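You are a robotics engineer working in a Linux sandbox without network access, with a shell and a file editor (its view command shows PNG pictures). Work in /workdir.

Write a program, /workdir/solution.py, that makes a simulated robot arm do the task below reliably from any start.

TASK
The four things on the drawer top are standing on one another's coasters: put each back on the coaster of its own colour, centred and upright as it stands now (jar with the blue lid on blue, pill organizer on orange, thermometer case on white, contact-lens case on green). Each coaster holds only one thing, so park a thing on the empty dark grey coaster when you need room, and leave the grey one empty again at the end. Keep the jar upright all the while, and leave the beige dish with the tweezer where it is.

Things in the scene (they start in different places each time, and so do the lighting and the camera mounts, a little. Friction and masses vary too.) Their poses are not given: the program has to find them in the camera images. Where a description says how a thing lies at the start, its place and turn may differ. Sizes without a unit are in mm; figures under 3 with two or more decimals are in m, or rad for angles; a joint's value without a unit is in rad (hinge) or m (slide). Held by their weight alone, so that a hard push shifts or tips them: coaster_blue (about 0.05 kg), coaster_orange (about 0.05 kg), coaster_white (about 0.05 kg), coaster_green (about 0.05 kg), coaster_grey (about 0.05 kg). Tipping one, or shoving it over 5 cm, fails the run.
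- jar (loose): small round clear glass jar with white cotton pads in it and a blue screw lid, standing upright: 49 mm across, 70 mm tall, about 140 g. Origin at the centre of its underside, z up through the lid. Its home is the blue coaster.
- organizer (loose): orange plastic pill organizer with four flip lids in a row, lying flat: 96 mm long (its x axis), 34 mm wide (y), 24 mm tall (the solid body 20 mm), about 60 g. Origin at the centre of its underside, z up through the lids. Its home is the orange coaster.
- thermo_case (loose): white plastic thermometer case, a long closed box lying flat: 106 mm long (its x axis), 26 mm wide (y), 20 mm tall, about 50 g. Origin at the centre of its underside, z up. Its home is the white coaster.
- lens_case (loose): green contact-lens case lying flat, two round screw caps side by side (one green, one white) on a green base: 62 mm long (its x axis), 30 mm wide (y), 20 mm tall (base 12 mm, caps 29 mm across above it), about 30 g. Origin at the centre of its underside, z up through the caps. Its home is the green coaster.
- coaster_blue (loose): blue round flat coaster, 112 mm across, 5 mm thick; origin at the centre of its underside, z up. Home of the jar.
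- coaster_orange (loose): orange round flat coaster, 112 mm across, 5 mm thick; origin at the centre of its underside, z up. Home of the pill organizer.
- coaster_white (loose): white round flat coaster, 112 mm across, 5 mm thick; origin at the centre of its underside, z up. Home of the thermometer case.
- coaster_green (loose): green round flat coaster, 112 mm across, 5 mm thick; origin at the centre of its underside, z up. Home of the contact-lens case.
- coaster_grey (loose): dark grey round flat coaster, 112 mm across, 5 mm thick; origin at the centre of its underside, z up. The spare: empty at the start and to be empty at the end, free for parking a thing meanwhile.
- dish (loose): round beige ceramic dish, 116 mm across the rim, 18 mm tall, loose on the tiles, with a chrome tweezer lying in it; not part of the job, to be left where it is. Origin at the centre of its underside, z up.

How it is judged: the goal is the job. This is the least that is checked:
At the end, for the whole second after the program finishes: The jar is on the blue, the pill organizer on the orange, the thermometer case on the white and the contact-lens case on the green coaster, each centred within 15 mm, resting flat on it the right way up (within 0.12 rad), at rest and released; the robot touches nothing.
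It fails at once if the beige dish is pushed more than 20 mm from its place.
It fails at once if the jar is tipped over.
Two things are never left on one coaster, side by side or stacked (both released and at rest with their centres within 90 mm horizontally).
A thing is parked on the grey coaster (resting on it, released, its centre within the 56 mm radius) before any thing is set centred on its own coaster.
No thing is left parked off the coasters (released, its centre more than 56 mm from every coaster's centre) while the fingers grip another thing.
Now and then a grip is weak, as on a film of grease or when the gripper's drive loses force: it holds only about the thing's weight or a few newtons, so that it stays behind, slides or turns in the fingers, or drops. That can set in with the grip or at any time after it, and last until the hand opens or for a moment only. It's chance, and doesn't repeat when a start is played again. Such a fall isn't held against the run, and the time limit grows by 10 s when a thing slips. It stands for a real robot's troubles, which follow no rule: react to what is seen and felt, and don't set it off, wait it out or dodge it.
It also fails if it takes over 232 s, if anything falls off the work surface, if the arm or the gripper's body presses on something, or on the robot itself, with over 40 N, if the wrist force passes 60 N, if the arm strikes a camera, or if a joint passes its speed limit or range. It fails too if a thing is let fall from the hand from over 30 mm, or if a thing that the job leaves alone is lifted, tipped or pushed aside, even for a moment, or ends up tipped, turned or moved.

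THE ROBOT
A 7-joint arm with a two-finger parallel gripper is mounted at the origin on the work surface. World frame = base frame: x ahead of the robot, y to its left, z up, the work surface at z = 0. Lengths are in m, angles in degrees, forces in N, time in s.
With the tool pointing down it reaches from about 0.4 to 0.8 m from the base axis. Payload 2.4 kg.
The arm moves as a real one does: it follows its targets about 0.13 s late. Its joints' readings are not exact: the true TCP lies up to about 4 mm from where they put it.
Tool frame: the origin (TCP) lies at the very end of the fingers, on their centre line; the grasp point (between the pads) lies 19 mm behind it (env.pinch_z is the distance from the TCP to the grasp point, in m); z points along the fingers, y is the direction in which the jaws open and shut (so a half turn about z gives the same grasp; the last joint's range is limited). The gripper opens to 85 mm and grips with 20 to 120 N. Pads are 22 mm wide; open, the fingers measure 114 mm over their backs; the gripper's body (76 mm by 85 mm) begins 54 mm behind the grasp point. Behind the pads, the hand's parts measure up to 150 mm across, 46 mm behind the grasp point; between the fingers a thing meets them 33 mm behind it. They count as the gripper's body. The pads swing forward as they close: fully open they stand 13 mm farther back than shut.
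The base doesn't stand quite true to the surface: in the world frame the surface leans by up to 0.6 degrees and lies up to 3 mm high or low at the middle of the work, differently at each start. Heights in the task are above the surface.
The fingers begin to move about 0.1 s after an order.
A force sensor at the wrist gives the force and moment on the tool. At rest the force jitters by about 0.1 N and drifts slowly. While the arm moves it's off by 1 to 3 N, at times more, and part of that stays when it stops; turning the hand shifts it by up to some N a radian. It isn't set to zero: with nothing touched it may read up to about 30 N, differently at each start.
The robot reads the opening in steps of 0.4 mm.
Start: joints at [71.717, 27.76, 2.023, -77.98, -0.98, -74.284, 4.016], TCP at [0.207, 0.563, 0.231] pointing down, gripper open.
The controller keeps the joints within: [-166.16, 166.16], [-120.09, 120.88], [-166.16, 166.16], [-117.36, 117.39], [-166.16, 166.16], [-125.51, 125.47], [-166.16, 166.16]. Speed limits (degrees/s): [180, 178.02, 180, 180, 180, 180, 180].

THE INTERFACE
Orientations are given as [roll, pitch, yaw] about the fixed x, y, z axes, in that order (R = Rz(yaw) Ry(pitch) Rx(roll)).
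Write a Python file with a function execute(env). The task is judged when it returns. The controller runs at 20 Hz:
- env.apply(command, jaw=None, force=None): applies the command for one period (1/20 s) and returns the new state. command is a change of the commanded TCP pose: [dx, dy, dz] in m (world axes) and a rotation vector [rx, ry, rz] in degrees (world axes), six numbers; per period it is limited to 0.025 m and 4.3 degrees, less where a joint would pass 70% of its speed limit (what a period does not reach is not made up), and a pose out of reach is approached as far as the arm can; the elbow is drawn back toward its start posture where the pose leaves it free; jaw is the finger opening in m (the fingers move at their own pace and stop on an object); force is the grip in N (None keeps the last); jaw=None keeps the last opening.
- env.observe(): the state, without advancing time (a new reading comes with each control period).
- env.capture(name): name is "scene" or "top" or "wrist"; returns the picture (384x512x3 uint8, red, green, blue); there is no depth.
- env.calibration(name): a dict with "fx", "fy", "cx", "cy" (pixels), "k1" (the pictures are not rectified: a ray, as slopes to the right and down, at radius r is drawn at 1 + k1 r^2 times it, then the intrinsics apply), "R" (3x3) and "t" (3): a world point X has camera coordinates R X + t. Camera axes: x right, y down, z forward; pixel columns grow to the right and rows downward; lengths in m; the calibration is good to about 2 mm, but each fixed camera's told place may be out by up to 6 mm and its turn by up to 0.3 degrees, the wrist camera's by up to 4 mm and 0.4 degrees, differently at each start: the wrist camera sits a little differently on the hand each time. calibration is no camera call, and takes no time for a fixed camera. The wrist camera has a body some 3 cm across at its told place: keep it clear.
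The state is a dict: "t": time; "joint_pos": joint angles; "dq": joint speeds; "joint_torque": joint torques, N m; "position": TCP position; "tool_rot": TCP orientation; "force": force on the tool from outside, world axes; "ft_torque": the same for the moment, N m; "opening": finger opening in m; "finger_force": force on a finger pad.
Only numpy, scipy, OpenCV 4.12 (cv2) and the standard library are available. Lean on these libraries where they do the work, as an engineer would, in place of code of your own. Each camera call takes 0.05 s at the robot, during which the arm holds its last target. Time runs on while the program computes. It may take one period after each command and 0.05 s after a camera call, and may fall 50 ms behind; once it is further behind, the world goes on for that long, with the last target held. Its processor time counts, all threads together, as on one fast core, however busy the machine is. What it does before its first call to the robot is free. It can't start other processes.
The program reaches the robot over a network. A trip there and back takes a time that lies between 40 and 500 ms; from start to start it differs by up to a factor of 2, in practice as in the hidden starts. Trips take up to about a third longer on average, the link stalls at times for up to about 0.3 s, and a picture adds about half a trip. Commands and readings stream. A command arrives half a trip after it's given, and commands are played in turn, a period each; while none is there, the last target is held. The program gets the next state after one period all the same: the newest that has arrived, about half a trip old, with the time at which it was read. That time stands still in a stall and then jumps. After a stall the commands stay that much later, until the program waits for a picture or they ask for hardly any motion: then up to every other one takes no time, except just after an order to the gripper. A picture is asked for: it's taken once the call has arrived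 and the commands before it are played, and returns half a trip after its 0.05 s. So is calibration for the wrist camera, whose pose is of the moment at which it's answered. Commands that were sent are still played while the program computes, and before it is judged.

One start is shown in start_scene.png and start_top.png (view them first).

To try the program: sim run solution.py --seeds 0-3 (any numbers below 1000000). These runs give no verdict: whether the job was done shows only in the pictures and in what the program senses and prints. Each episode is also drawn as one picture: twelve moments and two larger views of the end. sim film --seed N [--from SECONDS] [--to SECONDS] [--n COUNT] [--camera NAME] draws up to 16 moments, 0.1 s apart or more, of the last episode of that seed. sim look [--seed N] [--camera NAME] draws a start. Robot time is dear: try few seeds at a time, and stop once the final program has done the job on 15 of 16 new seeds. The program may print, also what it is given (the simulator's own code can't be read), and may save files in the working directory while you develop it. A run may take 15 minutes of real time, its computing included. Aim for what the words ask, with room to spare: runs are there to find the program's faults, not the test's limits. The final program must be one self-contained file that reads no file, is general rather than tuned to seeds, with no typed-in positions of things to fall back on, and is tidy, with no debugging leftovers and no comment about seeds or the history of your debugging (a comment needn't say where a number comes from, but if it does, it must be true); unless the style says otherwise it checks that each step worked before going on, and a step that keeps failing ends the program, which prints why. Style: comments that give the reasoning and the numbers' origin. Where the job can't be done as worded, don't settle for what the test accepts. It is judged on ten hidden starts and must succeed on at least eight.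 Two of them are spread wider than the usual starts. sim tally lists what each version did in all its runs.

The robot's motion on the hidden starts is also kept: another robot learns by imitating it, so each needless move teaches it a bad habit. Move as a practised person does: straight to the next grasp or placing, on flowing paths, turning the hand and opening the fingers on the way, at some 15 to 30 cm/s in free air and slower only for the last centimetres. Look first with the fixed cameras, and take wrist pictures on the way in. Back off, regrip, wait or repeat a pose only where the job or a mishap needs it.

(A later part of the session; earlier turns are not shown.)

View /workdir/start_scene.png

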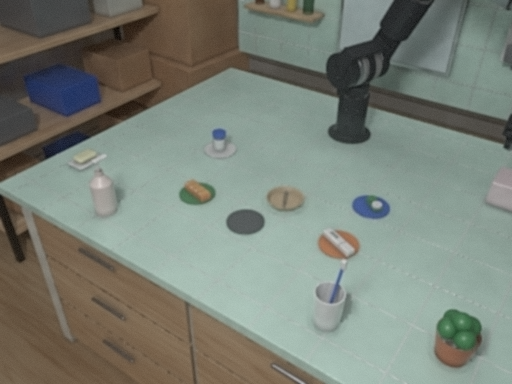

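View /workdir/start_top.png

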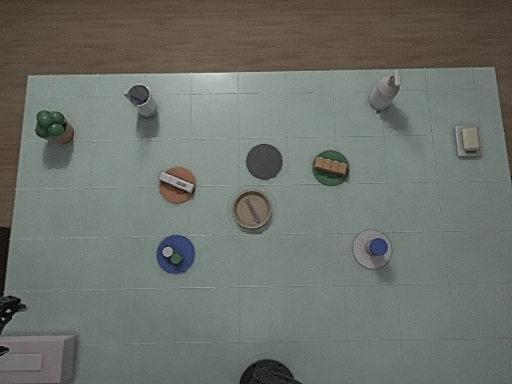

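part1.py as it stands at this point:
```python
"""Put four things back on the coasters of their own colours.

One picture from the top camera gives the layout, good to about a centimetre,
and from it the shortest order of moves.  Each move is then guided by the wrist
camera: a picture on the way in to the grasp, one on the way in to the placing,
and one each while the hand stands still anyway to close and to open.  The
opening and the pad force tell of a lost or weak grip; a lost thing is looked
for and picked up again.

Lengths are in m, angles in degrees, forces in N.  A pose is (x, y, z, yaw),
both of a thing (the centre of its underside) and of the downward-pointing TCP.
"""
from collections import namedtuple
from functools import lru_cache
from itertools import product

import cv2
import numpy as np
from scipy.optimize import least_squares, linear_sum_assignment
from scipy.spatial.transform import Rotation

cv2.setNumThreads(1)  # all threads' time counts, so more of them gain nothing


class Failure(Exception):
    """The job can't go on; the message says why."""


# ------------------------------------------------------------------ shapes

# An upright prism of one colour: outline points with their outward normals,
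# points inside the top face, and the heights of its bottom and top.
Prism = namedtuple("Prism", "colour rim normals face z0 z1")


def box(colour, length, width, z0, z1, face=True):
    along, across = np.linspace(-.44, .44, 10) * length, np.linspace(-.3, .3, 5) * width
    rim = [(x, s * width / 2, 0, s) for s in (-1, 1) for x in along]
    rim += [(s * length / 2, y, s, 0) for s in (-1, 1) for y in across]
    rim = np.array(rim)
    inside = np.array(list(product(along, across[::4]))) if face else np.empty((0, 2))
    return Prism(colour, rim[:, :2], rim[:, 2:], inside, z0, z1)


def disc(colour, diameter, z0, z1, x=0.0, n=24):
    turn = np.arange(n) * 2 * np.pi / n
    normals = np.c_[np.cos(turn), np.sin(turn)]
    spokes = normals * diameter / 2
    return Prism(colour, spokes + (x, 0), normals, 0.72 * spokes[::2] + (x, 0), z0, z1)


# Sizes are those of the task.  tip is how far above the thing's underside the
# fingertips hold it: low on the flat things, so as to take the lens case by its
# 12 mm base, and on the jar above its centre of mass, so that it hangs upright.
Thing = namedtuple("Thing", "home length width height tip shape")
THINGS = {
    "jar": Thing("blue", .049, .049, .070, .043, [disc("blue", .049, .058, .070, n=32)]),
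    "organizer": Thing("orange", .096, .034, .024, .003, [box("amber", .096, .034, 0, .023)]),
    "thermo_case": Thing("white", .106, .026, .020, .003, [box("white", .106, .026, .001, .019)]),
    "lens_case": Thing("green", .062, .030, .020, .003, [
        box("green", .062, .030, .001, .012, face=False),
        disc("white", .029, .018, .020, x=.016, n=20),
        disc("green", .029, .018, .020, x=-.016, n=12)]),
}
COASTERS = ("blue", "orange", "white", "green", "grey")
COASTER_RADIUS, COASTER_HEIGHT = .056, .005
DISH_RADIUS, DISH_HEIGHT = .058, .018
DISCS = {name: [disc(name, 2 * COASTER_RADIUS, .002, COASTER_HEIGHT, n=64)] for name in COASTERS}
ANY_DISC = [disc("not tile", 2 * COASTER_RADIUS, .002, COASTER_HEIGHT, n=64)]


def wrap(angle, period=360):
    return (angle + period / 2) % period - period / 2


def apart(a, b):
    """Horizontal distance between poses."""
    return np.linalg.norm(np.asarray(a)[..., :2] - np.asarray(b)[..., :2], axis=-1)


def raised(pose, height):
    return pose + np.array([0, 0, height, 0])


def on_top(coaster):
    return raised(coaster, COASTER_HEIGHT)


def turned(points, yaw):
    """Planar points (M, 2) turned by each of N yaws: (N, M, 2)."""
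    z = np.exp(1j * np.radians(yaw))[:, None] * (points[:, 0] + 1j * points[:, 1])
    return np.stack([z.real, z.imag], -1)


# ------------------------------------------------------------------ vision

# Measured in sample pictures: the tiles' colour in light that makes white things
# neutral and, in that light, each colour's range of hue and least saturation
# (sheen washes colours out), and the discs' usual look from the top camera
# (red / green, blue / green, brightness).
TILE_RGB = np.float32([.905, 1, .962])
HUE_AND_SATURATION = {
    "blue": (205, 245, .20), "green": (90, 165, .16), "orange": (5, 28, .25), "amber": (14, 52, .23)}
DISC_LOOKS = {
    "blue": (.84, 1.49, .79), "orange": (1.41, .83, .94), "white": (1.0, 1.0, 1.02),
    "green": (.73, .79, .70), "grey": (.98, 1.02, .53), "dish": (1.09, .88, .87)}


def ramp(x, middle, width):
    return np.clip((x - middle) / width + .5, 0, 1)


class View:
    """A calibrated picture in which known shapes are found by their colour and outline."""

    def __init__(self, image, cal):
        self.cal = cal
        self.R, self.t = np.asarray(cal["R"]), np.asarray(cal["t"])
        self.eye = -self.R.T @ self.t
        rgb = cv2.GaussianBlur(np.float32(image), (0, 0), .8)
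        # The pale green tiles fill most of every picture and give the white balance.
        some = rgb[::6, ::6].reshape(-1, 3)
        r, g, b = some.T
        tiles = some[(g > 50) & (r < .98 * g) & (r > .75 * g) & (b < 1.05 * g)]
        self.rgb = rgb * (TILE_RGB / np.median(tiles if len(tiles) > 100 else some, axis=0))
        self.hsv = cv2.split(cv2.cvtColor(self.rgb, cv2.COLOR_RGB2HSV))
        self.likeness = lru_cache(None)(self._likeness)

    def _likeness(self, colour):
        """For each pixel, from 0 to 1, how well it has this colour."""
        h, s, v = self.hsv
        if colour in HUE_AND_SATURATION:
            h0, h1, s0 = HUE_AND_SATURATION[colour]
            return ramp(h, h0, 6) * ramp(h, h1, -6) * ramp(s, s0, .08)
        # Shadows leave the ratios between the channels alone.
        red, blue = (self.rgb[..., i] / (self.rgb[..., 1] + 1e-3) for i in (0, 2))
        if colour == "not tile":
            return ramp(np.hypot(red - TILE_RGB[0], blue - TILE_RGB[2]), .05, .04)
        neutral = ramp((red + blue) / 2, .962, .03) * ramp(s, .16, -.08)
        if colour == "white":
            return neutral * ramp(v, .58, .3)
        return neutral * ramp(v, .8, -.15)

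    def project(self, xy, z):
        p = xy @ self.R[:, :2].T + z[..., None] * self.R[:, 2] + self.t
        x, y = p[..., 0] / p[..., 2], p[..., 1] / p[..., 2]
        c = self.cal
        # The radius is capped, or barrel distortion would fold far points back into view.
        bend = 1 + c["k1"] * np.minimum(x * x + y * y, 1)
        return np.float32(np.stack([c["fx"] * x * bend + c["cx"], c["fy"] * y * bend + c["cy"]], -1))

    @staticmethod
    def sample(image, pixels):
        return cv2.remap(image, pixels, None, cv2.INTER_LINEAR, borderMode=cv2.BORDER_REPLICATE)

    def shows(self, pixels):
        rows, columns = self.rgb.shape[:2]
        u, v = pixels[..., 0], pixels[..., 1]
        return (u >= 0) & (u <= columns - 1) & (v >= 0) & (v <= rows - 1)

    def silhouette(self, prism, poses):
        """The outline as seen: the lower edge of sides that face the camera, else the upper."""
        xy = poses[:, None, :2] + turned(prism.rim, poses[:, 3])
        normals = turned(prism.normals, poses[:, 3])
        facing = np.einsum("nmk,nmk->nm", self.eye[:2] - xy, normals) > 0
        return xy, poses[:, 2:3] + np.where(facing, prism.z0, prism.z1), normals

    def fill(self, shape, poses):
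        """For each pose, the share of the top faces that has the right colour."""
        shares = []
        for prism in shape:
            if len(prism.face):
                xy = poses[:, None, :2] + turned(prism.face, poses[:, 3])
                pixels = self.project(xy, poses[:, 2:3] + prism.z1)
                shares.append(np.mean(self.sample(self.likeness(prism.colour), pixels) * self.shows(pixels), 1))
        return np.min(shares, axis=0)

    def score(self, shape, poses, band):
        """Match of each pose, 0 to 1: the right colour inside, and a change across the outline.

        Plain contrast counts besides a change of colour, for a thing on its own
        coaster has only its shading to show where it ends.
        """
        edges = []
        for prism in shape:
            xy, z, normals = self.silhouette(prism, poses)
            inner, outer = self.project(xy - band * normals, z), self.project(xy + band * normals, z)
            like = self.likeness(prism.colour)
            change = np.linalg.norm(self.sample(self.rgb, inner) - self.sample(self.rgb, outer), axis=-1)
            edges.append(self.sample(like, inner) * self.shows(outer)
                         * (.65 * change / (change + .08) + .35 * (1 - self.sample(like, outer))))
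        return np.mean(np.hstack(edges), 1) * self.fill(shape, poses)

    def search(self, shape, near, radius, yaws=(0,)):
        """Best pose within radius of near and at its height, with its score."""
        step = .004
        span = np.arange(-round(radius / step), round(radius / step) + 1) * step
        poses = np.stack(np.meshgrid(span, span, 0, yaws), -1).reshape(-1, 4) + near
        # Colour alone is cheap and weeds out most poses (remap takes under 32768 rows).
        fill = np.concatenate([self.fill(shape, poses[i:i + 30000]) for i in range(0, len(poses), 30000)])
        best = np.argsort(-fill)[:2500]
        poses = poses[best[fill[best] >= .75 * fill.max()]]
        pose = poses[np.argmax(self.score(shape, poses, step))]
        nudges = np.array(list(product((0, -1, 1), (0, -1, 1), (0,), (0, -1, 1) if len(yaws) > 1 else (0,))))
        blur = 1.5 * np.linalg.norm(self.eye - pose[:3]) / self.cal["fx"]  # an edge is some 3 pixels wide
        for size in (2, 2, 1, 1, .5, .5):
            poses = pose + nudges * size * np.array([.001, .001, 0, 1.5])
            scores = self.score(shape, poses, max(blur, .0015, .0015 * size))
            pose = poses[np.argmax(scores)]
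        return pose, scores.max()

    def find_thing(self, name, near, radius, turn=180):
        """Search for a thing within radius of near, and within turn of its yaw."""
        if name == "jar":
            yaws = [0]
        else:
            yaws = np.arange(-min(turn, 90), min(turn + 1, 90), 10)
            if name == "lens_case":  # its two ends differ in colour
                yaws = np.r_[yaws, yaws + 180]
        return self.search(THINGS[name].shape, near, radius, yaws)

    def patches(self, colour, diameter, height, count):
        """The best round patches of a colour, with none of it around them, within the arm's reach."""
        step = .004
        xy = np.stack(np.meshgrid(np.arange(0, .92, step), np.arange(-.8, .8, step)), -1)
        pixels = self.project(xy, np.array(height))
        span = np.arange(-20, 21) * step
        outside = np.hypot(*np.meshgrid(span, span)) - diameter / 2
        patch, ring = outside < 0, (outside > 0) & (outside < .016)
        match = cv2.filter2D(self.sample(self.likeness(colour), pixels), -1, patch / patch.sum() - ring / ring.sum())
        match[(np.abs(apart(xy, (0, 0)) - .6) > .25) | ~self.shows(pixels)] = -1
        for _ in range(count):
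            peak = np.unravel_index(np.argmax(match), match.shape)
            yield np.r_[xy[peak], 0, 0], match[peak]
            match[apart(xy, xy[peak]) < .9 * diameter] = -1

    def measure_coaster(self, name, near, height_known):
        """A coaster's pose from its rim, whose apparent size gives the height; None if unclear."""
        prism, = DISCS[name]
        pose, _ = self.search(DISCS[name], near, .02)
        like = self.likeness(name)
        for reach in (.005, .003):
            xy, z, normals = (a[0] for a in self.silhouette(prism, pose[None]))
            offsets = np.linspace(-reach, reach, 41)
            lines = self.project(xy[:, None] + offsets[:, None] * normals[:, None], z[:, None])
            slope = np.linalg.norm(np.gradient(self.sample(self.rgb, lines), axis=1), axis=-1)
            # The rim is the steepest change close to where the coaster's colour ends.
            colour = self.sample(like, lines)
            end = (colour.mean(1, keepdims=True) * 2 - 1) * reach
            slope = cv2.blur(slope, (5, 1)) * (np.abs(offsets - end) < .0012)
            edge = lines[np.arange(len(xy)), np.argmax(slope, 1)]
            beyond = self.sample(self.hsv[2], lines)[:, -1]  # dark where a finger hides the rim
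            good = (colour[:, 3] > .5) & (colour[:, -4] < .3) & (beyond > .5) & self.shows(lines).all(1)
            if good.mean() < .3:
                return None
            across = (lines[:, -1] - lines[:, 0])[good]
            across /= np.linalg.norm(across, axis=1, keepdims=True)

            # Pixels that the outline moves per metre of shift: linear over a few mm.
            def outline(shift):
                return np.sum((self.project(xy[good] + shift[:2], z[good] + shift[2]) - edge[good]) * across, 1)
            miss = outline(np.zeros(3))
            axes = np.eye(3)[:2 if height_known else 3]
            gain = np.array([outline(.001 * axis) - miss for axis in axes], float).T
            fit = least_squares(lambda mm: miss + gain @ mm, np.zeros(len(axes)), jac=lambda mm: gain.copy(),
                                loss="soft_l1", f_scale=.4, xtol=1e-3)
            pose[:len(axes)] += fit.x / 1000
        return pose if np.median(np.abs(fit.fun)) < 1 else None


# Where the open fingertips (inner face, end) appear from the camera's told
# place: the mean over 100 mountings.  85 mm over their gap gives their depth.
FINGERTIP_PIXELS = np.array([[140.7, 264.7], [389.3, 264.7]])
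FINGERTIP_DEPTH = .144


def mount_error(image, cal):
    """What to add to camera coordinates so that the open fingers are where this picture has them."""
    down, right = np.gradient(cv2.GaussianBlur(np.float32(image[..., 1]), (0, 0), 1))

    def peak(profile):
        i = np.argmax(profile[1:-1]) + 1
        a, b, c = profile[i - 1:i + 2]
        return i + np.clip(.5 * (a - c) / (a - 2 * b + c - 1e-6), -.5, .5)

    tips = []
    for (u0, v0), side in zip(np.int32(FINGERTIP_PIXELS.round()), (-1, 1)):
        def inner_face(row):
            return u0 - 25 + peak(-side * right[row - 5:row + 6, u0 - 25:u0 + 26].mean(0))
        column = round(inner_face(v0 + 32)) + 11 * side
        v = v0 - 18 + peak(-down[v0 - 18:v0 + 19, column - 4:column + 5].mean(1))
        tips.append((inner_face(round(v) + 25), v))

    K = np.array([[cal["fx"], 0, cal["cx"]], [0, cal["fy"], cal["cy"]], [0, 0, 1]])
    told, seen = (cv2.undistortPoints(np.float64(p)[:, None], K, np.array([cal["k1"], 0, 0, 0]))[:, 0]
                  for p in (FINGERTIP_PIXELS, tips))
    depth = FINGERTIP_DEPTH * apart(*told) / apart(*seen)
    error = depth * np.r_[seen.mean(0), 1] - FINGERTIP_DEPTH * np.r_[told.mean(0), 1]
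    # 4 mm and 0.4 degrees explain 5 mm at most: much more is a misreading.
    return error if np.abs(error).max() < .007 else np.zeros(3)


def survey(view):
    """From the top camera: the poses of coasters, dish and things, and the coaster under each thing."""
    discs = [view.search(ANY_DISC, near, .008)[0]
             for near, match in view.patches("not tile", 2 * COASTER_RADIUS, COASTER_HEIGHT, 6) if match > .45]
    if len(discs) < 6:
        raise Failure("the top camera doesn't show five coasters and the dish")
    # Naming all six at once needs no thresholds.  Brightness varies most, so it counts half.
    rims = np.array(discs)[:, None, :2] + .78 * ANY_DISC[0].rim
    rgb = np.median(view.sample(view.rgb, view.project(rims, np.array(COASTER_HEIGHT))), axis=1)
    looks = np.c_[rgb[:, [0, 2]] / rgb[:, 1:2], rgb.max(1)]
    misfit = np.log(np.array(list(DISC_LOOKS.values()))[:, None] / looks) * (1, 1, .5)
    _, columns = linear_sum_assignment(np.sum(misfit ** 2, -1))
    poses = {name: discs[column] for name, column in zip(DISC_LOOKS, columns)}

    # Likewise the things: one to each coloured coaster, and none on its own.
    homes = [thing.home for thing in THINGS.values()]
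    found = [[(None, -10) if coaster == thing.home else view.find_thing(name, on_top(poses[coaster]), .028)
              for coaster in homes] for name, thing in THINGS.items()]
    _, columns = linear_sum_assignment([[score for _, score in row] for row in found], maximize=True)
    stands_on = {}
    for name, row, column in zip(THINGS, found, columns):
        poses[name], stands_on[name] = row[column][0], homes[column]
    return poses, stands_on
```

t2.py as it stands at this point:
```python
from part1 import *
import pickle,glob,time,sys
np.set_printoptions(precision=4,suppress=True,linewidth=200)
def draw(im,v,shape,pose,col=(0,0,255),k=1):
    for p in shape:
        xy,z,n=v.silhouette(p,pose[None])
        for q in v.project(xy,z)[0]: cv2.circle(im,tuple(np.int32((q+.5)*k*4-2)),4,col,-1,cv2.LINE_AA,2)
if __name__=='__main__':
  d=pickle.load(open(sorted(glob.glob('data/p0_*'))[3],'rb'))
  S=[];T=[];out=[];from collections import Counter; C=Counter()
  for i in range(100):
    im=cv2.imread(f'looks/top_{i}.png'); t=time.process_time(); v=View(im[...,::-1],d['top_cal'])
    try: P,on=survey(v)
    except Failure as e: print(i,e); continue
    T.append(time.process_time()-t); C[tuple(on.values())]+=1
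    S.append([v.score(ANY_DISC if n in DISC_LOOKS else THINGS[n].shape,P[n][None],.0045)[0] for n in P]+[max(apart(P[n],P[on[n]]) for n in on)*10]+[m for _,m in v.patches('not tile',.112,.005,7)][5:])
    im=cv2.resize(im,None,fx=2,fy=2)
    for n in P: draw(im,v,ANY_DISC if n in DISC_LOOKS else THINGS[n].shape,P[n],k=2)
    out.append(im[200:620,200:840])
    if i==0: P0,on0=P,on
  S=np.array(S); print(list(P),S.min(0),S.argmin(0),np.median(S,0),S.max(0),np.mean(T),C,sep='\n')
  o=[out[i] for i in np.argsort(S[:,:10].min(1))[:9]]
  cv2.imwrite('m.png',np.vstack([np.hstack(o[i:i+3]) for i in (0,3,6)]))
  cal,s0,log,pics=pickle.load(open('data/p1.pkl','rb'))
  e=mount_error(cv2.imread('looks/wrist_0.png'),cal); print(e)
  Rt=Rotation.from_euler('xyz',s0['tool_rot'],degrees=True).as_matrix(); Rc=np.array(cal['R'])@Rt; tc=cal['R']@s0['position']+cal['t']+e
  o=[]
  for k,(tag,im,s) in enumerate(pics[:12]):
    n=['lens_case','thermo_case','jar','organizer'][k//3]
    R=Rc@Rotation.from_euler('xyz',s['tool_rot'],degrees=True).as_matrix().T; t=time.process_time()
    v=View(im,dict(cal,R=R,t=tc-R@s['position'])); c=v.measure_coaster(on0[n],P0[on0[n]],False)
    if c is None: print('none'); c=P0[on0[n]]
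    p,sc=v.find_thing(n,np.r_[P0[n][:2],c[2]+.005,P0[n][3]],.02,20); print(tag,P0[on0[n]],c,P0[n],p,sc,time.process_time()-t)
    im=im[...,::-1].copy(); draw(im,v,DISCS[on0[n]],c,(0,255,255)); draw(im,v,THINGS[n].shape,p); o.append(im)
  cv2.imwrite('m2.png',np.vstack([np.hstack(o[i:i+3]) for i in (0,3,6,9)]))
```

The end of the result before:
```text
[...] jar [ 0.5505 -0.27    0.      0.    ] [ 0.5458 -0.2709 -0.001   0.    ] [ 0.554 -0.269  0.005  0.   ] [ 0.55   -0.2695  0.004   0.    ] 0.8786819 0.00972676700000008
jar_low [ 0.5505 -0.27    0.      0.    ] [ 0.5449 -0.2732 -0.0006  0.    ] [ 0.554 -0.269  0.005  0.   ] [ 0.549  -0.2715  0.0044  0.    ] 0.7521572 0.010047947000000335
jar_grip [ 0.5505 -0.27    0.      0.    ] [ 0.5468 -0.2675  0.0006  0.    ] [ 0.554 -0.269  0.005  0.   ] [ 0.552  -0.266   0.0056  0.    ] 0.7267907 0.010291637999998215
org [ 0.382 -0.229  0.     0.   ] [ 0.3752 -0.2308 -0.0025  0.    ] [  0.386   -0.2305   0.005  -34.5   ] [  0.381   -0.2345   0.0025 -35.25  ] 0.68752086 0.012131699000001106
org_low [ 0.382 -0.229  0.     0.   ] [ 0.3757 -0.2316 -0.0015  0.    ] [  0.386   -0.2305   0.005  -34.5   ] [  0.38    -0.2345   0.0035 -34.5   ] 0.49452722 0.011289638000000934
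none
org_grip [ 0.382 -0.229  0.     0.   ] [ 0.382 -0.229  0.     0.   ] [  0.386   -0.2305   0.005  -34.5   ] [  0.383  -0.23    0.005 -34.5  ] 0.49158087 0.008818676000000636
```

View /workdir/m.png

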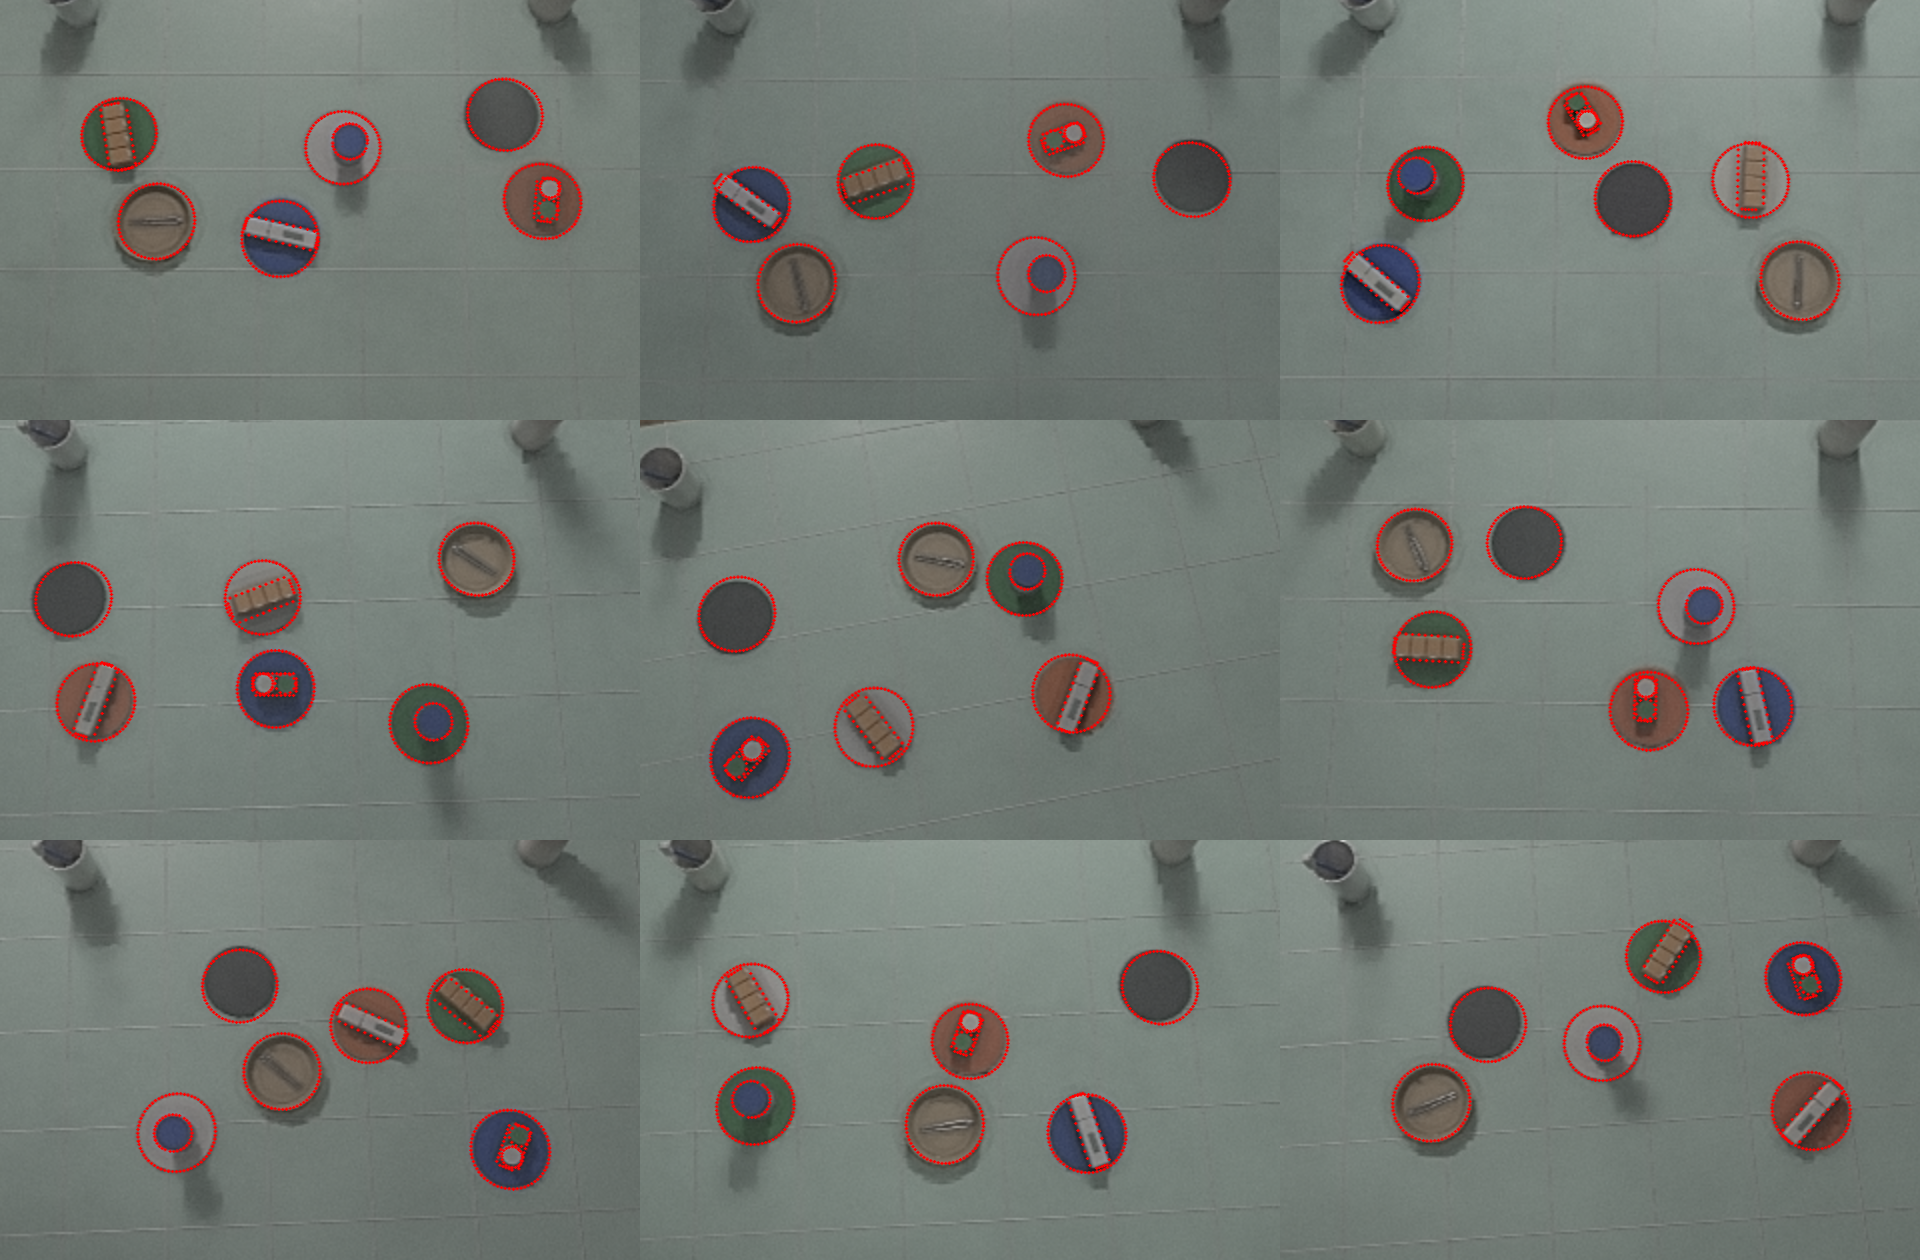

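```bash
cd /workdir; python3 - <<'E'
s=open('part1.py').read()
s=s.replace('''            return ramp(np.hypot(red - TILE_RGB[0], blue - TILE_RGB[2]), .05, .04)''','''            tint = np.hypot(red - TILE_RGB[0], blue - TILE_RGB[2])
            return ramp(tint + .02 * ramp(v, .78, -.2), .05, .04)  # darkness helps the faint tint of grey''')
a=s.index('    discs = [view.search(ANY'); b=s.index('    # Naming all six')
s=s[:a]+'''    # Clutter makes patches too, but only the discs end at their rim all the way round.
    discs = np.array([view.search(ANY_DISC, near, .008)[0]
                      for near in view.patches("not tile", 2 * COASTER_RADIUS, COASTER_HEIGHT, 9)])

    def ring(image, scale):
        return view.sample(image, view.project(discs[:, None, :2] + scale * ANY_DISC[0].rim, np.array(COASTER_HEIGHT)))

    roundness = np.percentile(ring(view.likeness("not tile"), .85) - ring(view.likeness("not tile"), 1.2), 35, axis=1)
    best = np.argsort(-roundness)[:6]
    if roundness[best[-1]] < .25:
        raise Failure("the top camera doesn't show five coasters and the dish")
    discs = discs[best]

'''+s[b:]
a=s.index('    rims = np.array(discs)'); b=s.index('    looks = np.c_')
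s=s[:a]+'    rgb = np.median(ring(view.rgb, .78), axis=1)\n'+s[b:]
s=s.replace("yield np.r_[xy[peak], 0, 0], match[peak]","yield np.r_[xy[peak], 0, 0]")
open('part1.py','w').write(s)
E
cat > part2.py <<'E'


# ------------------------------------------------------------------ motion

PERIOD = .05
SPEED, CLIMB_SPEED = .27, .18   # in free air
TURN_SPEED = 70                 # the controller allows 86 degrees/s
REACH = (.42, .78)              # 2 cm inside what the arm reaches pointing down
WRIST_RANGE = 125               # of yaw from the radial direction; the last joint has 166
GRIP = 30                       # ample for 140 g, yet a thing pressed down slides before the wrist's limit
BUMP = 12                       # well above the force sensor's error in motion


class Mishap(Exception):
    """A step didn't work, but can be tried again."""


def ease(seconds, ramp_seconds=.5):
    """Progress from 0 to 1, a period apart: seconds at full speed, smoothed at both ends."""
    speed = np.convolve(np.ones(max(1, int(np.ceil(seconds / PERIOD)))),
                        np.hanning(round(ramp_seconds / PERIOD) + 2)[1:-1])
    return np.cumsum(speed) / speed.sum()


def padded(values, count):
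    return np.pad(values, (0, max(0, count - len(values))), mode="edge")[:count]


def bearing(pose):
    return np.degrees(np.arctan2(pose[1], pose[0]))


class Arm:
    """The commanded pose, the newest readings, and the wrist camera."""

    def __init__(self, env):
        self.env = env
        asked = env.observe()["t"]
        self.cal = env.calibration("wrist")
        self.state = env.observe()
        # From a command to the reading of its effect: a trip over the network and the arm's lag.
        self.delay = np.clip(self.state["t"] - asked, .05, .7) + .15
        self.pose = self.measured()
        self.lean = np.zeros(2)
        R, t = np.asarray(self.cal["R"]), np.asarray(self.cal["t"])
        self.mount_R = R @ self.rotation()
        self.mount_t = R @ self.pose[:3] + t + mount_error(env.capture("wrist"), self.cal)

    def measured(self):
        return np.r_[self.state["position"], self.state["tool_rot"][2]]

    def rotation(self):
        return Rotation.from_euler("xyz", self.state["tool_rot"], degrees=True).as_matrix()

    def step(self, pose, jaw=None):
        change = pose - self.pose
        righting = -np.clip(self.lean, -.3, .3)
        self.state = self.env.apply([*change[:3], *righting, change[3]], jaw=jaw, force=None if jaw is None else GRIP)
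        self.pose, self.lean = np.array(pose), self.lean + righting

    def hold(self, periods, jaw=None):
        for i in range(periods):
            self.step(self.pose, None if i else jaw)

    def wait_for(self, condition):
        """Give the readings time to show a condition, a stall of the link included."""
        for _ in range(round((self.delay + .5) / PERIOD)):
            if condition():
                return True
            self.hold(1)
        return condition()

    def follow(self, path, jaw=None, until=lambda: False, brake=False):
        """Play a path, setting the jaw half way along.  False if cut short by until()."""
        for i, pose in enumerate(path):
            velocity = pose - self.pose
            self.step(pose, jaw if i == len(path) // 2 else None)
            if until():
                for share in (.85, .65, .45, .25, .1) if brake else ():
                    self.step(self.pose + share * velocity)
                return False
        return True

    def descent(self, end):
        """A path down to a pose, done with the sideways correction early and gentle at the end."""
        change = end - self.pose
        sideways = ease(max(apart(end, self.pose) / CLIMB_SPEED, abs(change[3]) / TURN_SPEED), .3)
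        down = 1 - (1 - ease(max(abs(change[2]) / .15, len(sideways) * PERIOD - .15), .4)) ** 1.5
        progress = np.tile(padded(sideways, len(down))[:, None], 4)
        progress[:, 2] = down
        return self.pose + progress * change

    def route(self, end, obstacles, hang, lift):
        """A flowing path to a pose: straight up by lift, across, and down, each blending into the next.

        obstacles holds rows of x, y, the distance to keep, and the height of the
        top.  hang is how far a load reaches below the TCP.  A load is swung round
        an obstacle where that is only a little longer than climbing over it.
        """
        start = self.pose
        chord = (end - start)[:2]
        side = np.array([-chord[1], chord[0]])
        u = np.linspace(0, 1, 41)[:, None]

        def overlap(xy):
            return np.maximum(obstacles[:, 2] - apart(xy[..., None, :], obstacles), 0)

        def floor(xy):
            return np.max((overlap(xy) > 0) * (obstacles[:, 3] + hang + .018), axis=-1)

        bows = np.linspace(-.48, .48, 13)
        tracks = np.array([start[:2] + u * chord + 3 * u * (1 - u) * ((1 - u) * a + u * b) * side
                           for a, b in product(bows, bows)])
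        strides = np.linalg.norm(np.diff(tracks, axis=1), axis=-1)
        radius = apart(tracks, (0, 0))
        cost = strides.sum(1) + 30 * np.abs(radius - np.clip(radius, *REACH)).max(1)
        cost += 2 * np.maximum(floor(tracks).max(1) - max(start[2], end[2]), 0)
        if hang:
            cost += 2 * overlap(tracks).max(1).sum(1)
        best = np.argmin(cost)
        along = np.r_[0, np.cumsum(strides[best])]
        progress = ease(max(along[-1] / SPEED, abs(end[3] - start[3]) / TURN_SPEED), .6)
        xy = np.array([np.interp(progress * along[-1], along, c) for c in tracks[best].T]).T

        lowest = floor(xy)
        peak = max(lowest.max(), start[2] + 1.4 * lift, end[2])

        def climb(z, need, seconds):
            """Heights from z to the peak, and the periods by which they must lead the way across."""
            heights = z + (peak - z) * ease(max((peak - z) / CLIMB_SPEED, seconds), .4)
            return heights, next(lead for lead in range(len(heights))
                                 if np.all(padded(heights[lead:], len(need)) >= need - 1e-6))

        up, before = climb(start[2], np.maximum(lowest, start[2] + lift) * (apart(xy, start) > .003), 0)
        # The way down is a climb in reverse, as drawn out as the obstacles allow.
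        need = (lowest * (apart(xy, end) > .003))[::-1]
        down, after = min((climb(end[2], need, share * along[-1] / SPEED) for share in (.8, .4, .2, 0)),
                          key=lambda option: option[1])
        count = max(before + len(xy) + after, len(up), len(down))
        z = padded(up, count) + padded(down, count)[::-1] - peak
        z[-1] = end[2]
        across = np.c_[xy, start[3] + progress * (end[3] - start[3])]
        across = np.pad(across, ((before, count - before - len(xy)), (0, 0)), mode="edge")
        return np.insert(across, 2, z, axis=1)

    def look(self, settle=2):
        """A wrist picture, after settle periods in which the arm catches up with its target."""
        self.hold(settle)
        image = self.env.capture("wrist")
        self.state = self.env.observe()
        if self.astray() and not self.wait_for(lambda: not self.astray()):
            # The controller has cut commands short and won't make them up: go on from here.
            self.pose = self.pose + self.error()
            self.lean = np.degrees(np.cross((0, 0, -1), self.rotation()[:, 2]))[:2]
        R = self.mount_R @ self.rotation().T
        return View(image, dict(self.cal, R=R, t=self.mount_t - R @ self.state["position"]))

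    def error(self):
        error = self.measured() - self.pose
        return np.r_[error[:3], wrap(error[3])]

    def astray(self):
        return np.any(np.abs(self.error()) > (.004, .004, .003, 2))


# ------------------------------------------------------------------ the job

LOOK_HEIGHT = .08    # above the grasp: from here the wrist camera sees the whole coaster
CARRY_HEIGHT = .03   # more than the fingers' hold is deep, so a thing left behind isn't dragged
JAW_ROOM = .03       # opening beyond a thing's width
CENTRED = .008       # about half of the 15 mm allowed
SEEN = .15           # least score of a thing that is really there
TRIES = 5


def plan(stands_on, poses, hand):
    """The shortest order of moves, as (length, [(thing, coaster), ...])."""
    astray = [name for name, thing in THINGS.items() if stands_on[name] != thing.home]
    if not astray:
        return 0, []
    moves = [(name, THINGS[name].home) for name in astray if THINGS[name].home not in stands_on.values()]
    options = []
    for name, goal in moves or [(name, "grey") for name in astray]:
        source = poses[stands_on[name]]
        length, rest = plan({**stands_on, name: goal}, poses, poses[goal])
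        length += apart(hand, source) + apart(source, poses[goal])
        length += name == "jar"  # it alone can tip, so it isn't the one to handle twice
        options.append((length, [(name, goal)] + rest))
    return min(options)


def pattern_shift(before, after):
    """Rows by which a pattern along a held thing has moved, and how alike it still is."""
    reach = 6
    match = cv2.matchTemplate(after, before[reach:-reach], cv2.TM_CCOEFF_NORMED).ravel()
    return np.argmax(match) - reach, match.max()


class Job:
    def __init__(self, env):
        self.env = env
        self.poses, self.stands_on = survey(self.top_view())
        self.arm = Arm(env)
        self.start = self.arm.pose
        self.measured = set()  # coasters whose height the wrist camera has given
        self.lost = False      # whether the thing being moved has left the hand unseen

    def run(self):
        for name, goal in plan(self.stands_on, self.poses, self.arm.pose)[1]:
            self.move(name, goal)
        self.arm.follow(self.arm.pose + np.outer(ease(LOOK_HEIGHT / CLIMB_SPEED), (0, 0, LOOK_HEIGHT, 0)))

    def move(self, name, goal):
        for _ in range(TRIES):
            try:
                self.approach(name)
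                if not self.centred(name, goal):
                    self.place(name, goal, self.grasp(name))
                print(f"{name} is on {goal}, {1000 * apart(self.poses[name], self.poses[goal]):.1f} mm from its centre")
                return
            except Mishap as mishap:
                print(f"{name}: {mishap}")
        raise Failure(f"{name} isn't on the {goal} coaster after {TRIES} tries")

    def centred(self, name, coaster):
        return apart(self.poses[name], self.poses[coaster]) < CENTRED

    def top_view(self):
        return View(self.env.capture("top"), self.env.calibration("top"))

    def coaster_near(self, pose):
        return min(COASTERS, key=lambda name: apart(self.poses[name], pose))

    def remeasure(self, view, coaster):
        """Update a coaster's place (a grip can drag it a little), and the first time its height."""
        pose = view.measure_coaster(coaster, self.poses[coaster], coaster in self.measured)
        # The surface's lean and the arm's error add up to about 10 mm at most.
        if pose is not None and abs(pose[2]) < .012:
            self.poses[coaster] = pose
            self.measured.add(coaster)

    def ground(self, pose):
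        """Height of the surface at a place, from the nearest of the measured coasters."""
        known = np.array([self.poses[name] for name in self.measured or COASTERS])
        return np.average(known[:, 2], weights=(apart(known, pose) + .01) ** -2)

    def resting(self, pose):
        """The pose at the height it rests at; at a coaster's if a finger could come down on one."""
        on_coaster = apart(pose, self.poses[self.coaster_near(pose)]) < COASTER_RADIUS + .04
        return np.r_[pose[:2], self.ground(pose) + (COASTER_HEIGHT if on_coaster else .001), pose[3]]

    def hand_yaw(self, place, along=None):
        """The yaw within the wrist's range that takes least turning, if need be along a thing."""
        radial, now = bearing(place), self.arm.pose[3]
        if along is None:
            return np.clip(now, radial - 90, radial + 90)
        yaws = radial + wrap(along - radial, 180) + np.array([-180, 0, 180])
        return min(yaws[np.abs(yaws - radial) <= WRIST_RANGE], key=lambda yaw: abs(yaw - now))

    def grasp_pose(self, name):
        pose = self.poses[name]
        return np.r_[pose[:2], pose[2] + THINGS[name].tip, self.hand_yaw(pose, None if name == "jar" else pose[3])]

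    def route(self, end, load=None):
        """A path that clears the dish and the things, and leaves what the fingers are around upwards."""
        # The fingers take up some 45 mm from the TCP; 15 mm more cover the top camera's error.
        own = max(.045, THINGS[load].length / 2 if load else 0) + .015
        sizes = {name: (thing.length / 2, thing.height + COASTER_HEIGHT) for name, thing in THINGS.items()}
        sizes["dish"] = DISH_RADIUS, DISH_HEIGHT + .005  # with the tweezer
        obstacles = np.array([(*self.poses[name][:2], radius + own, self.ground(self.poses[name]) + height)
                              for name, (radius, height) in sizes.items() if name != load])
        around = [self.poses[name][2] + thing.height + .008 - self.arm.pose[2] for name, thing in THINGS.items()
                  if apart(self.poses[name], self.arm.pose) < .04]
        lift = CARRY_HEIGHT if load else max([0, *around])
        return self.arm.route(end, obstacles, THINGS[load].tip if load else 0, lift)

    def approach(self, name):
        """Bring the open hand over a thing and measure the thing from there."""
        jaw = THINGS[name].width + JAW_ROOM
        for _ in range(4):
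            # A lost thing is looked for from higher up, for the wider view.
            end = raised(self.grasp_pose(name), LOOK_HEIGHT * (1.6 if self.lost else 1))
            if not REACH[0] - .05 < apart(end, (0, 0)) < REACH[1] + .05:
                raise Failure(f"{name} is out of reach")
            self.arm.follow(self.route(end), jaw)
            view = self.arm.look()
            coaster = self.coaster_near(end)
            if apart(self.poses[coaster], end) < .05:
                self.remeasure(view, coaster)
            pose, score = view.find_thing(name, self.resting(self.poses[name]), .1 if self.lost else .028)
            if score < SEEN:
                if self.lost:
                    self.find_from_above(name)
                self.lost = True
                continue
            self.poses[name] = view.find_thing(name, self.resting(pose), .004, turn=10)[0]
            self.lost = False
            # A small correction is made on the way down; a large one is worth a second look.
            grasp = self.grasp_pose(name)
            if apart(grasp, end) < .035 and abs(wrap(grasp[3] - end[3], 180)) < 25:
                return
        raise Failure(f"{name} can't be found standing upright")

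    def find_from_above(self, name):
        """Clear the top camera's view and look for a lost thing all over the surface."""
        self.arm.follow(self.route(self.start))
        view, thing = self.top_view(), THINGS[name]
        places = view.patches(thing.shape[-1].colour, thing.width, thing.height, 6)
        pose, score = max((view.find_thing(name, near, .04) for near in places), key=lambda found: found[1])
        if score < SEEN:
            raise Failure(f"{name} can't be found standing upright")
        self.poses[name] = self.resting(pose)

    def holding(self, name):
        """Whether the opening fits the thing's width; the pads give by up to 2.5 mm."""
        return abs(self.arm.state["opening"] - THINGS[name].width) < .006

    def weak(self):
        return self.arm.state["finger_force"] < .6 * GRIP

    def pattern(self, view, name):
        """The edges across a held thing (seams, caps, lid) row by row; they move if it slides or turns."""
        thing, hand = THINGS[name], self.arm.measured()
        front = hand[:2] + turned(np.array([[thing.length / 2 - .005, 0]]), hand[3:])[0, 0]
        u, v = np.int32(view.project(front, np.array(hand[2] - thing.tip + thing.height / 2)))
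        return view.rgb[v:, u - 12:u + 13].mean(1)

    def grasp(self, name):
        """Go down on a thing and grip it; returns its pattern in the hand."""
        arm = self.arm
        above, end = arm.pose, self.grasp_pose(name)
        end[3] = above[3] + wrap(end[3] - above[3], 180)
        free = arm.state["force"][2]
        if not arm.follow(arm.descent(end), until=lambda: arm.state["force"][2] - free > BUMP):
            arm.follow(arm.pose + np.outer(ease(.2, .2), (0, 0, CARRY_HEIGHT, 0)))
            raise Mishap("the fingers met something on the way down")
        arm.hold(8, jaw=0)  # 0.1 s to start and 0.2 s to close, with a margin
        view = arm.look(settle=0)
        if not (self.holding(name) and not self.weak()):
            if not arm.wait_for(lambda: self.holding(name) and arm.state["finger_force"] > 0) or self.weak():
                why = "the grip is weak" if self.holding(name) else "the fingers didn't close on it"
                self.release(name)
                raise Mishap(why)
            view = arm.look(settle=0)
        return self.pattern(view, name)

    def release(self, name):
        """Open the hand; returns a picture taken when it is open."""
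        arm, width = self.arm, THINGS[name].width
        arm.hold(5, jaw=width + JAW_ROOM)
        view = arm.look(settle=0)
        if not arm.wait_for(lambda: arm.state["opening"] > width + .01):
            raise Failure("the hand doesn't open")
        return view

    def place(self, name, goal, pattern):
        """Carry the held thing to a coaster, set it down in the middle and check it."""
        arm, thing = self.arm, THINGS[name]
        # Off a coaster's middle the thing's height was a guess, and so is its place in the hand.
        doubt = .001 if apart(self.poses[name], self.poses[self.coaster_near(self.poses[name])]) < .035 else .007

        def target():
            return np.r_[self.poses[goal][:2], self.resting(self.poses[goal])[2] + thing.tip, yaw]

        yaw = self.hand_yaw(self.poses[goal])
        if arm.follow(self.route(raised(target(), CARRY_HEIGHT), name), until=lambda: not self.holding(name), brake=True):
            view = arm.look()
        if not self.holding(name):
            self.poses[name], self.lost = self.resting(arm.last_held), True
            raise Mishap("slipped out of the fingers")

        self.remeasure(view, goal)
        now = self.pattern(view, name)
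        rows = min(len(now), len(pattern))
        shift, alike = pattern_shift(*(np.gradient(p[-rows:], axis=0)[:, None] for p in (pattern, now)))
        if abs(shift) > 1 or alike < .6:
            print(f"{name}: moved in the fingers, feeling for the coaster")
            doubt = min(.002 + .0015 * abs(shift), .025) if alike >= .6 else .025
        elif goal not in self.measured:
            doubt = .007
        self.set_down(target(), doubt)

        view = self.release(name)
        self.remeasure(view, goal)
        placed = self.resting(arm.pose)
        pose, score = view.find_thing(name, placed, .024, turn=20)
        self.poses[name] = pose if score >= SEEN / 2 else placed
        if score < SEEN / 2 or not self.centred(name, goal):
            raise Mishap(f"not seen in the middle of the {goal} coaster")

    def set_down(self, end, doubt):
        """Lower the load to doubt above end, then feel for the coaster."""
        arm = self.arm
        free = arm.state["force"][2]

        def pressing(limit):
            return arm.state["force"][2] - free > limit

        def touching():
            return pressing(3 if arm.state["position"][2] < end[2] + doubt + .002 else BUMP)

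        if arm.follow(arm.descent(raised(end, doubt)), until=lambda: pressing(BUMP)):
            # So slowly that the target is only 1.5 mm deeper by the time the touch is reported.
            depths = np.arange(0, doubt + .005, .0015 * PERIOD / arm.delay)
            arm.follow([raised(end, doubt - depth) for depth in depths], until=touching)
        if touching():
            arm.step(np.r_[arm.pose[:2], arm.state["position"][2], arm.pose[3]])


def execute(env):
    try:
        Job(env).run()
    except Failure as failure:
        print(f"Stopped: {failure}")
E
python3 - <<'E'
s=open('/workdir/part2.py').read()
s=s.replace('''        self.pose, self.lean = np.array(pose), self.lean + righting
''','''        self.pose, self.lean = np.array(pose), self.lean + righting
        if self.state["finger_force"] > 1 and self.state["opening"] > .02:
            self.last_held = self.measured()
''').replace('''        self.lean = np.zeros(2)
''','''        self.lean = np.zeros(2)     # of the hand from the vertical, still to be righted
        self.last_held = self.pose  # where the fingers last felt a thing
''')
open('/workdir/part2.py','w').write(s)
E
cat > devtail.py <<'E'


# ---- development harness (not part of the solution)
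import pickle as _pk, time as _tm
_exec = execute
_DROP = __DROP__
def execute(env):
    log, pics, fits = [], [], []
    np.set_printoptions(precision=4, suppress=True, linewidth=200)
    class W:
        pinch_z = env.pinch_z
        def apply(s, c, jaw=None, force=None):
            st = env.apply(c, jaw=jaw, force=force); log.append((list(c), jaw, st)); return st
        def observe(s): return env.observe()
        def calibration(s, n): return env.calibration(n)
        def capture(s, n): return env.capture(n)
    vi = View.__init__
    def init(s, im, cal):
        vi(s, im, cal); s.k = len(pics); pics.append((im, cal, env.observe()))
    View.__init__ = init
    def spy(fn):
        f = getattr(View, fn)
        def g(s, *a, **k):
            a0 = [x.copy() if isinstance(x, np.ndarray) else x for x in a]
            r = f(s, *a, **k); fits.append((s.k, fn, a0, k, r)); return r
        setattr(View, fn, g)
    spy('find_thing'); spy('measure_coaster')
    global pattern_shift
    ps = pattern_shift
    def pattern_shift(*a):
        r = ps(*a); fits.append((len(pics)-1, 'shift', a, {}, r)); return r
    sd = Job.set_down
    def set_down(s, end, doubt, *a):
        i = len(log); r = sd(s, end, doubt, *a); fits.append((len(pics)-1, 'set', (end, doubt), {}, (i, len(log)))); return r
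    Job.set_down = set_down
    if _DROP:
        rng = np.random.default_rng(); fo = Arm.follow; cnt = [0]
        def follow(s, path, jaw=None, until=lambda: False, brake=False):
            if brake:
                cnt[0] += 1
                if cnt[0] % 2:
                    k = int(len(path) * rng.uniform(.1, .9)); w = s.state['opening']; st = s.step; n = [0]
                    def step(p, jaw=None):
                        n[0] += 1
                        if n[0] == k + 4: del s.step
                        st(p, w + .008 if n[0] == k else 0 if n[0] == k + 4 else jaw)
                    s.step = step
            return fo(s, path, jaw, until, brake)
        Arm.follow = follow
    tag = '%06d' % (_tm.time() * 1e6 % 1e6); print('tag', tag)
    try: _exec(W())
    finally: _pk.dump((log, pics, fits), open(f'/workdir/data/r_{tag}.pkl', 'wb'))
E
cat > mk.sh <<'E'
cat part1.py part2.py > solution.py
(cat solution.py; sed 's/__DROP__/0/' devtail.py) > dev.py
(cat solution.py; sed 's/__DROP__/1/' devtail.py) > devdrop.py
E
cat > show.py <<'E'
from solution import *
import pickle,sys
np.set_printoptions(precision=4,suppress=True,linewidth=200)
def draw(im,v,shape,pose,col=(0,0,255),k=1):
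    for p in shape:
        xy,z,n=v.silhouette(p,pose[None])
        for q in v.project(xy,z)[0]: cv2.circle(im,tuple(np.int32((q+.5)*k*4-2)),6,col,-1,cv2.LINE_AA,2)
def sheet(o,f,n=4,k=.8):
    o=[cv2.resize(x,None,fx=k,fy=k,interpolation=cv2.INTER_AREA) for x in o]; o+=[o[0]*0]*(-len(o)%n)
    cv2.imwrite(f,np.vstack([np.hstack(o[i:i+n]) for i in range(0,len(o),n)]))
if __name__=='__main__':
  for tag in sys.argv[1:]:
    log,pics,fits=pickle.load(open(f'data/r_{tag}.pkl','rb')); o=[]; print('==',tag)
    for k,(im,cal,s) in enumerate(pics):
        if k==0: continue
        v=View(im,cal); im=im[...,::-1].copy(); txt=f"{k} t={s['t']:.1f} op={s['opening']:.4f} ff={s['finger_force']:.0f} "
        for kk,fn,a,kw,r in fits:
            if kk!=k: continue
            if fn=='find_thing':
                draw(im,v,THINGS[a[0]].shape,r[0])
                if a[2]>.005: txt+=f"| {a[0]} d={((r[0]-a[1])*[1e3,1e3,1e3,1]).round(1)} sc={r[1]:.2f} "
            if fn=='measure_coaster':
                txt+=f"| {a[0]} "+('NONE' if r is None else f"d={((r-a[1])*1e3).round(1)[:3]} ")
                if r is not None: draw(im,v,DISCS[a[0]],r,(0,255,255))
            if fn=='shift': txt+=f"| shift {np.round(r,2)} "
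            if fn=='set':
                f=np.array([x[2]['force'][2] for x in log[r[0]:r[1]+6]]); txt+=f"| set n={r[1]-r[0]} dz={1e3*(log[r[1]-1][2]['position'][2]-a[0][2]):.1f} fmax={f.max()-f[0]:.1f}"
        print(txt); cv2.putText(im,str(k),(5,25),0,.8,(0,255,255),2); o.append(im)
    sheet(o,f'v_{tag}.png')
E
sh mk.sh; cat > t4.py <<'E'
src=open('solution.py').read().replace("    discs = discs[best]\n","    discs = discs[best]; RR.append(np.sort(roundness)[::-1][5:7])\n"); RR=[]; exec(src)
import pickle,glob; from collections import Counter
d=pickle.load(open(sorted(glob.glob('data/p0_*'))[3],'rb'));C=Counter();A=[]
for i in range(100):
    P,on=survey(View(cv2.imread(f'looks/top_{i}.png')[...,::-1],d['top_cal']));C[tuple(on.values())]+=1
RR=np.array(RR);print(np.sort(RR[:,0])[:5],np.sort(RR[:,1])[-5:],C)
E
python3 t4.py; sim run dev.py --seeds 0-1
```

```text
[0.4935158 0.5177521 0.5297649 0.568174  0.5683802] [0.         0.         0.         0.         0.00125677] Counter({('white', 'green', 'orange', 'blue'): 28, ('green', 'white', 'orange', 'blue'): 27, ('green', 'white', 'blue', 'orange'): 24, ('white', 'green', 'blue', 'orange'): 21})
seed 0: ran (55.36 s, 0.21 s of it while the program computed)
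  peaks (forces smoothed over 0.04 s; joint_speed as a share of its limit): {'wrist_N': 32.74, 'joint_speed': 0.24}
  printed:
    tag 558959
    lens_case is on grey, 0.3 mm from its centre
    organizer: not seen in the middle of the orange coaster
    organizer is on orange, 5.9 mm from its centre
    thermo_case is on white, 3.5 mm from its centre
    jar is on blue, 1.6 mm from its centre
    lens_case: the grip is weak
    lens_case is on green, 3.0 mm from its centre
seed 1: ran (69.39 s, 0.41 s of it while the program computed)
  peaks (forces smoothed over 0.04 s; joint_speed as a share of its limit): {'wrist_N': 23.01, 'joint_speed': 0.27}
  printed:
    tag 564084
    lens_case: slipped out of the fingers
    lens_case is on grey, 1.6 mm from its centre
    jar is on blue, 1.1 mm from its centre
    lens_case: moved in the fingers, feeling for the coaster
    lens_case is on green, 0.3 mm from its centre
    organizer is on grey, 1.1 mm from its centre
    thermo_case: slipped out of the fingers
    thermo_case is on white, 1.6 mm from its centre
    organizer is on orange, 7.6 mm from its centre
seed 0 drawn, picture: /workdir/pics/film_7_0.png
seed 1 drawn, picture: /workdir/pics/film_7_1.png
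2 run
```

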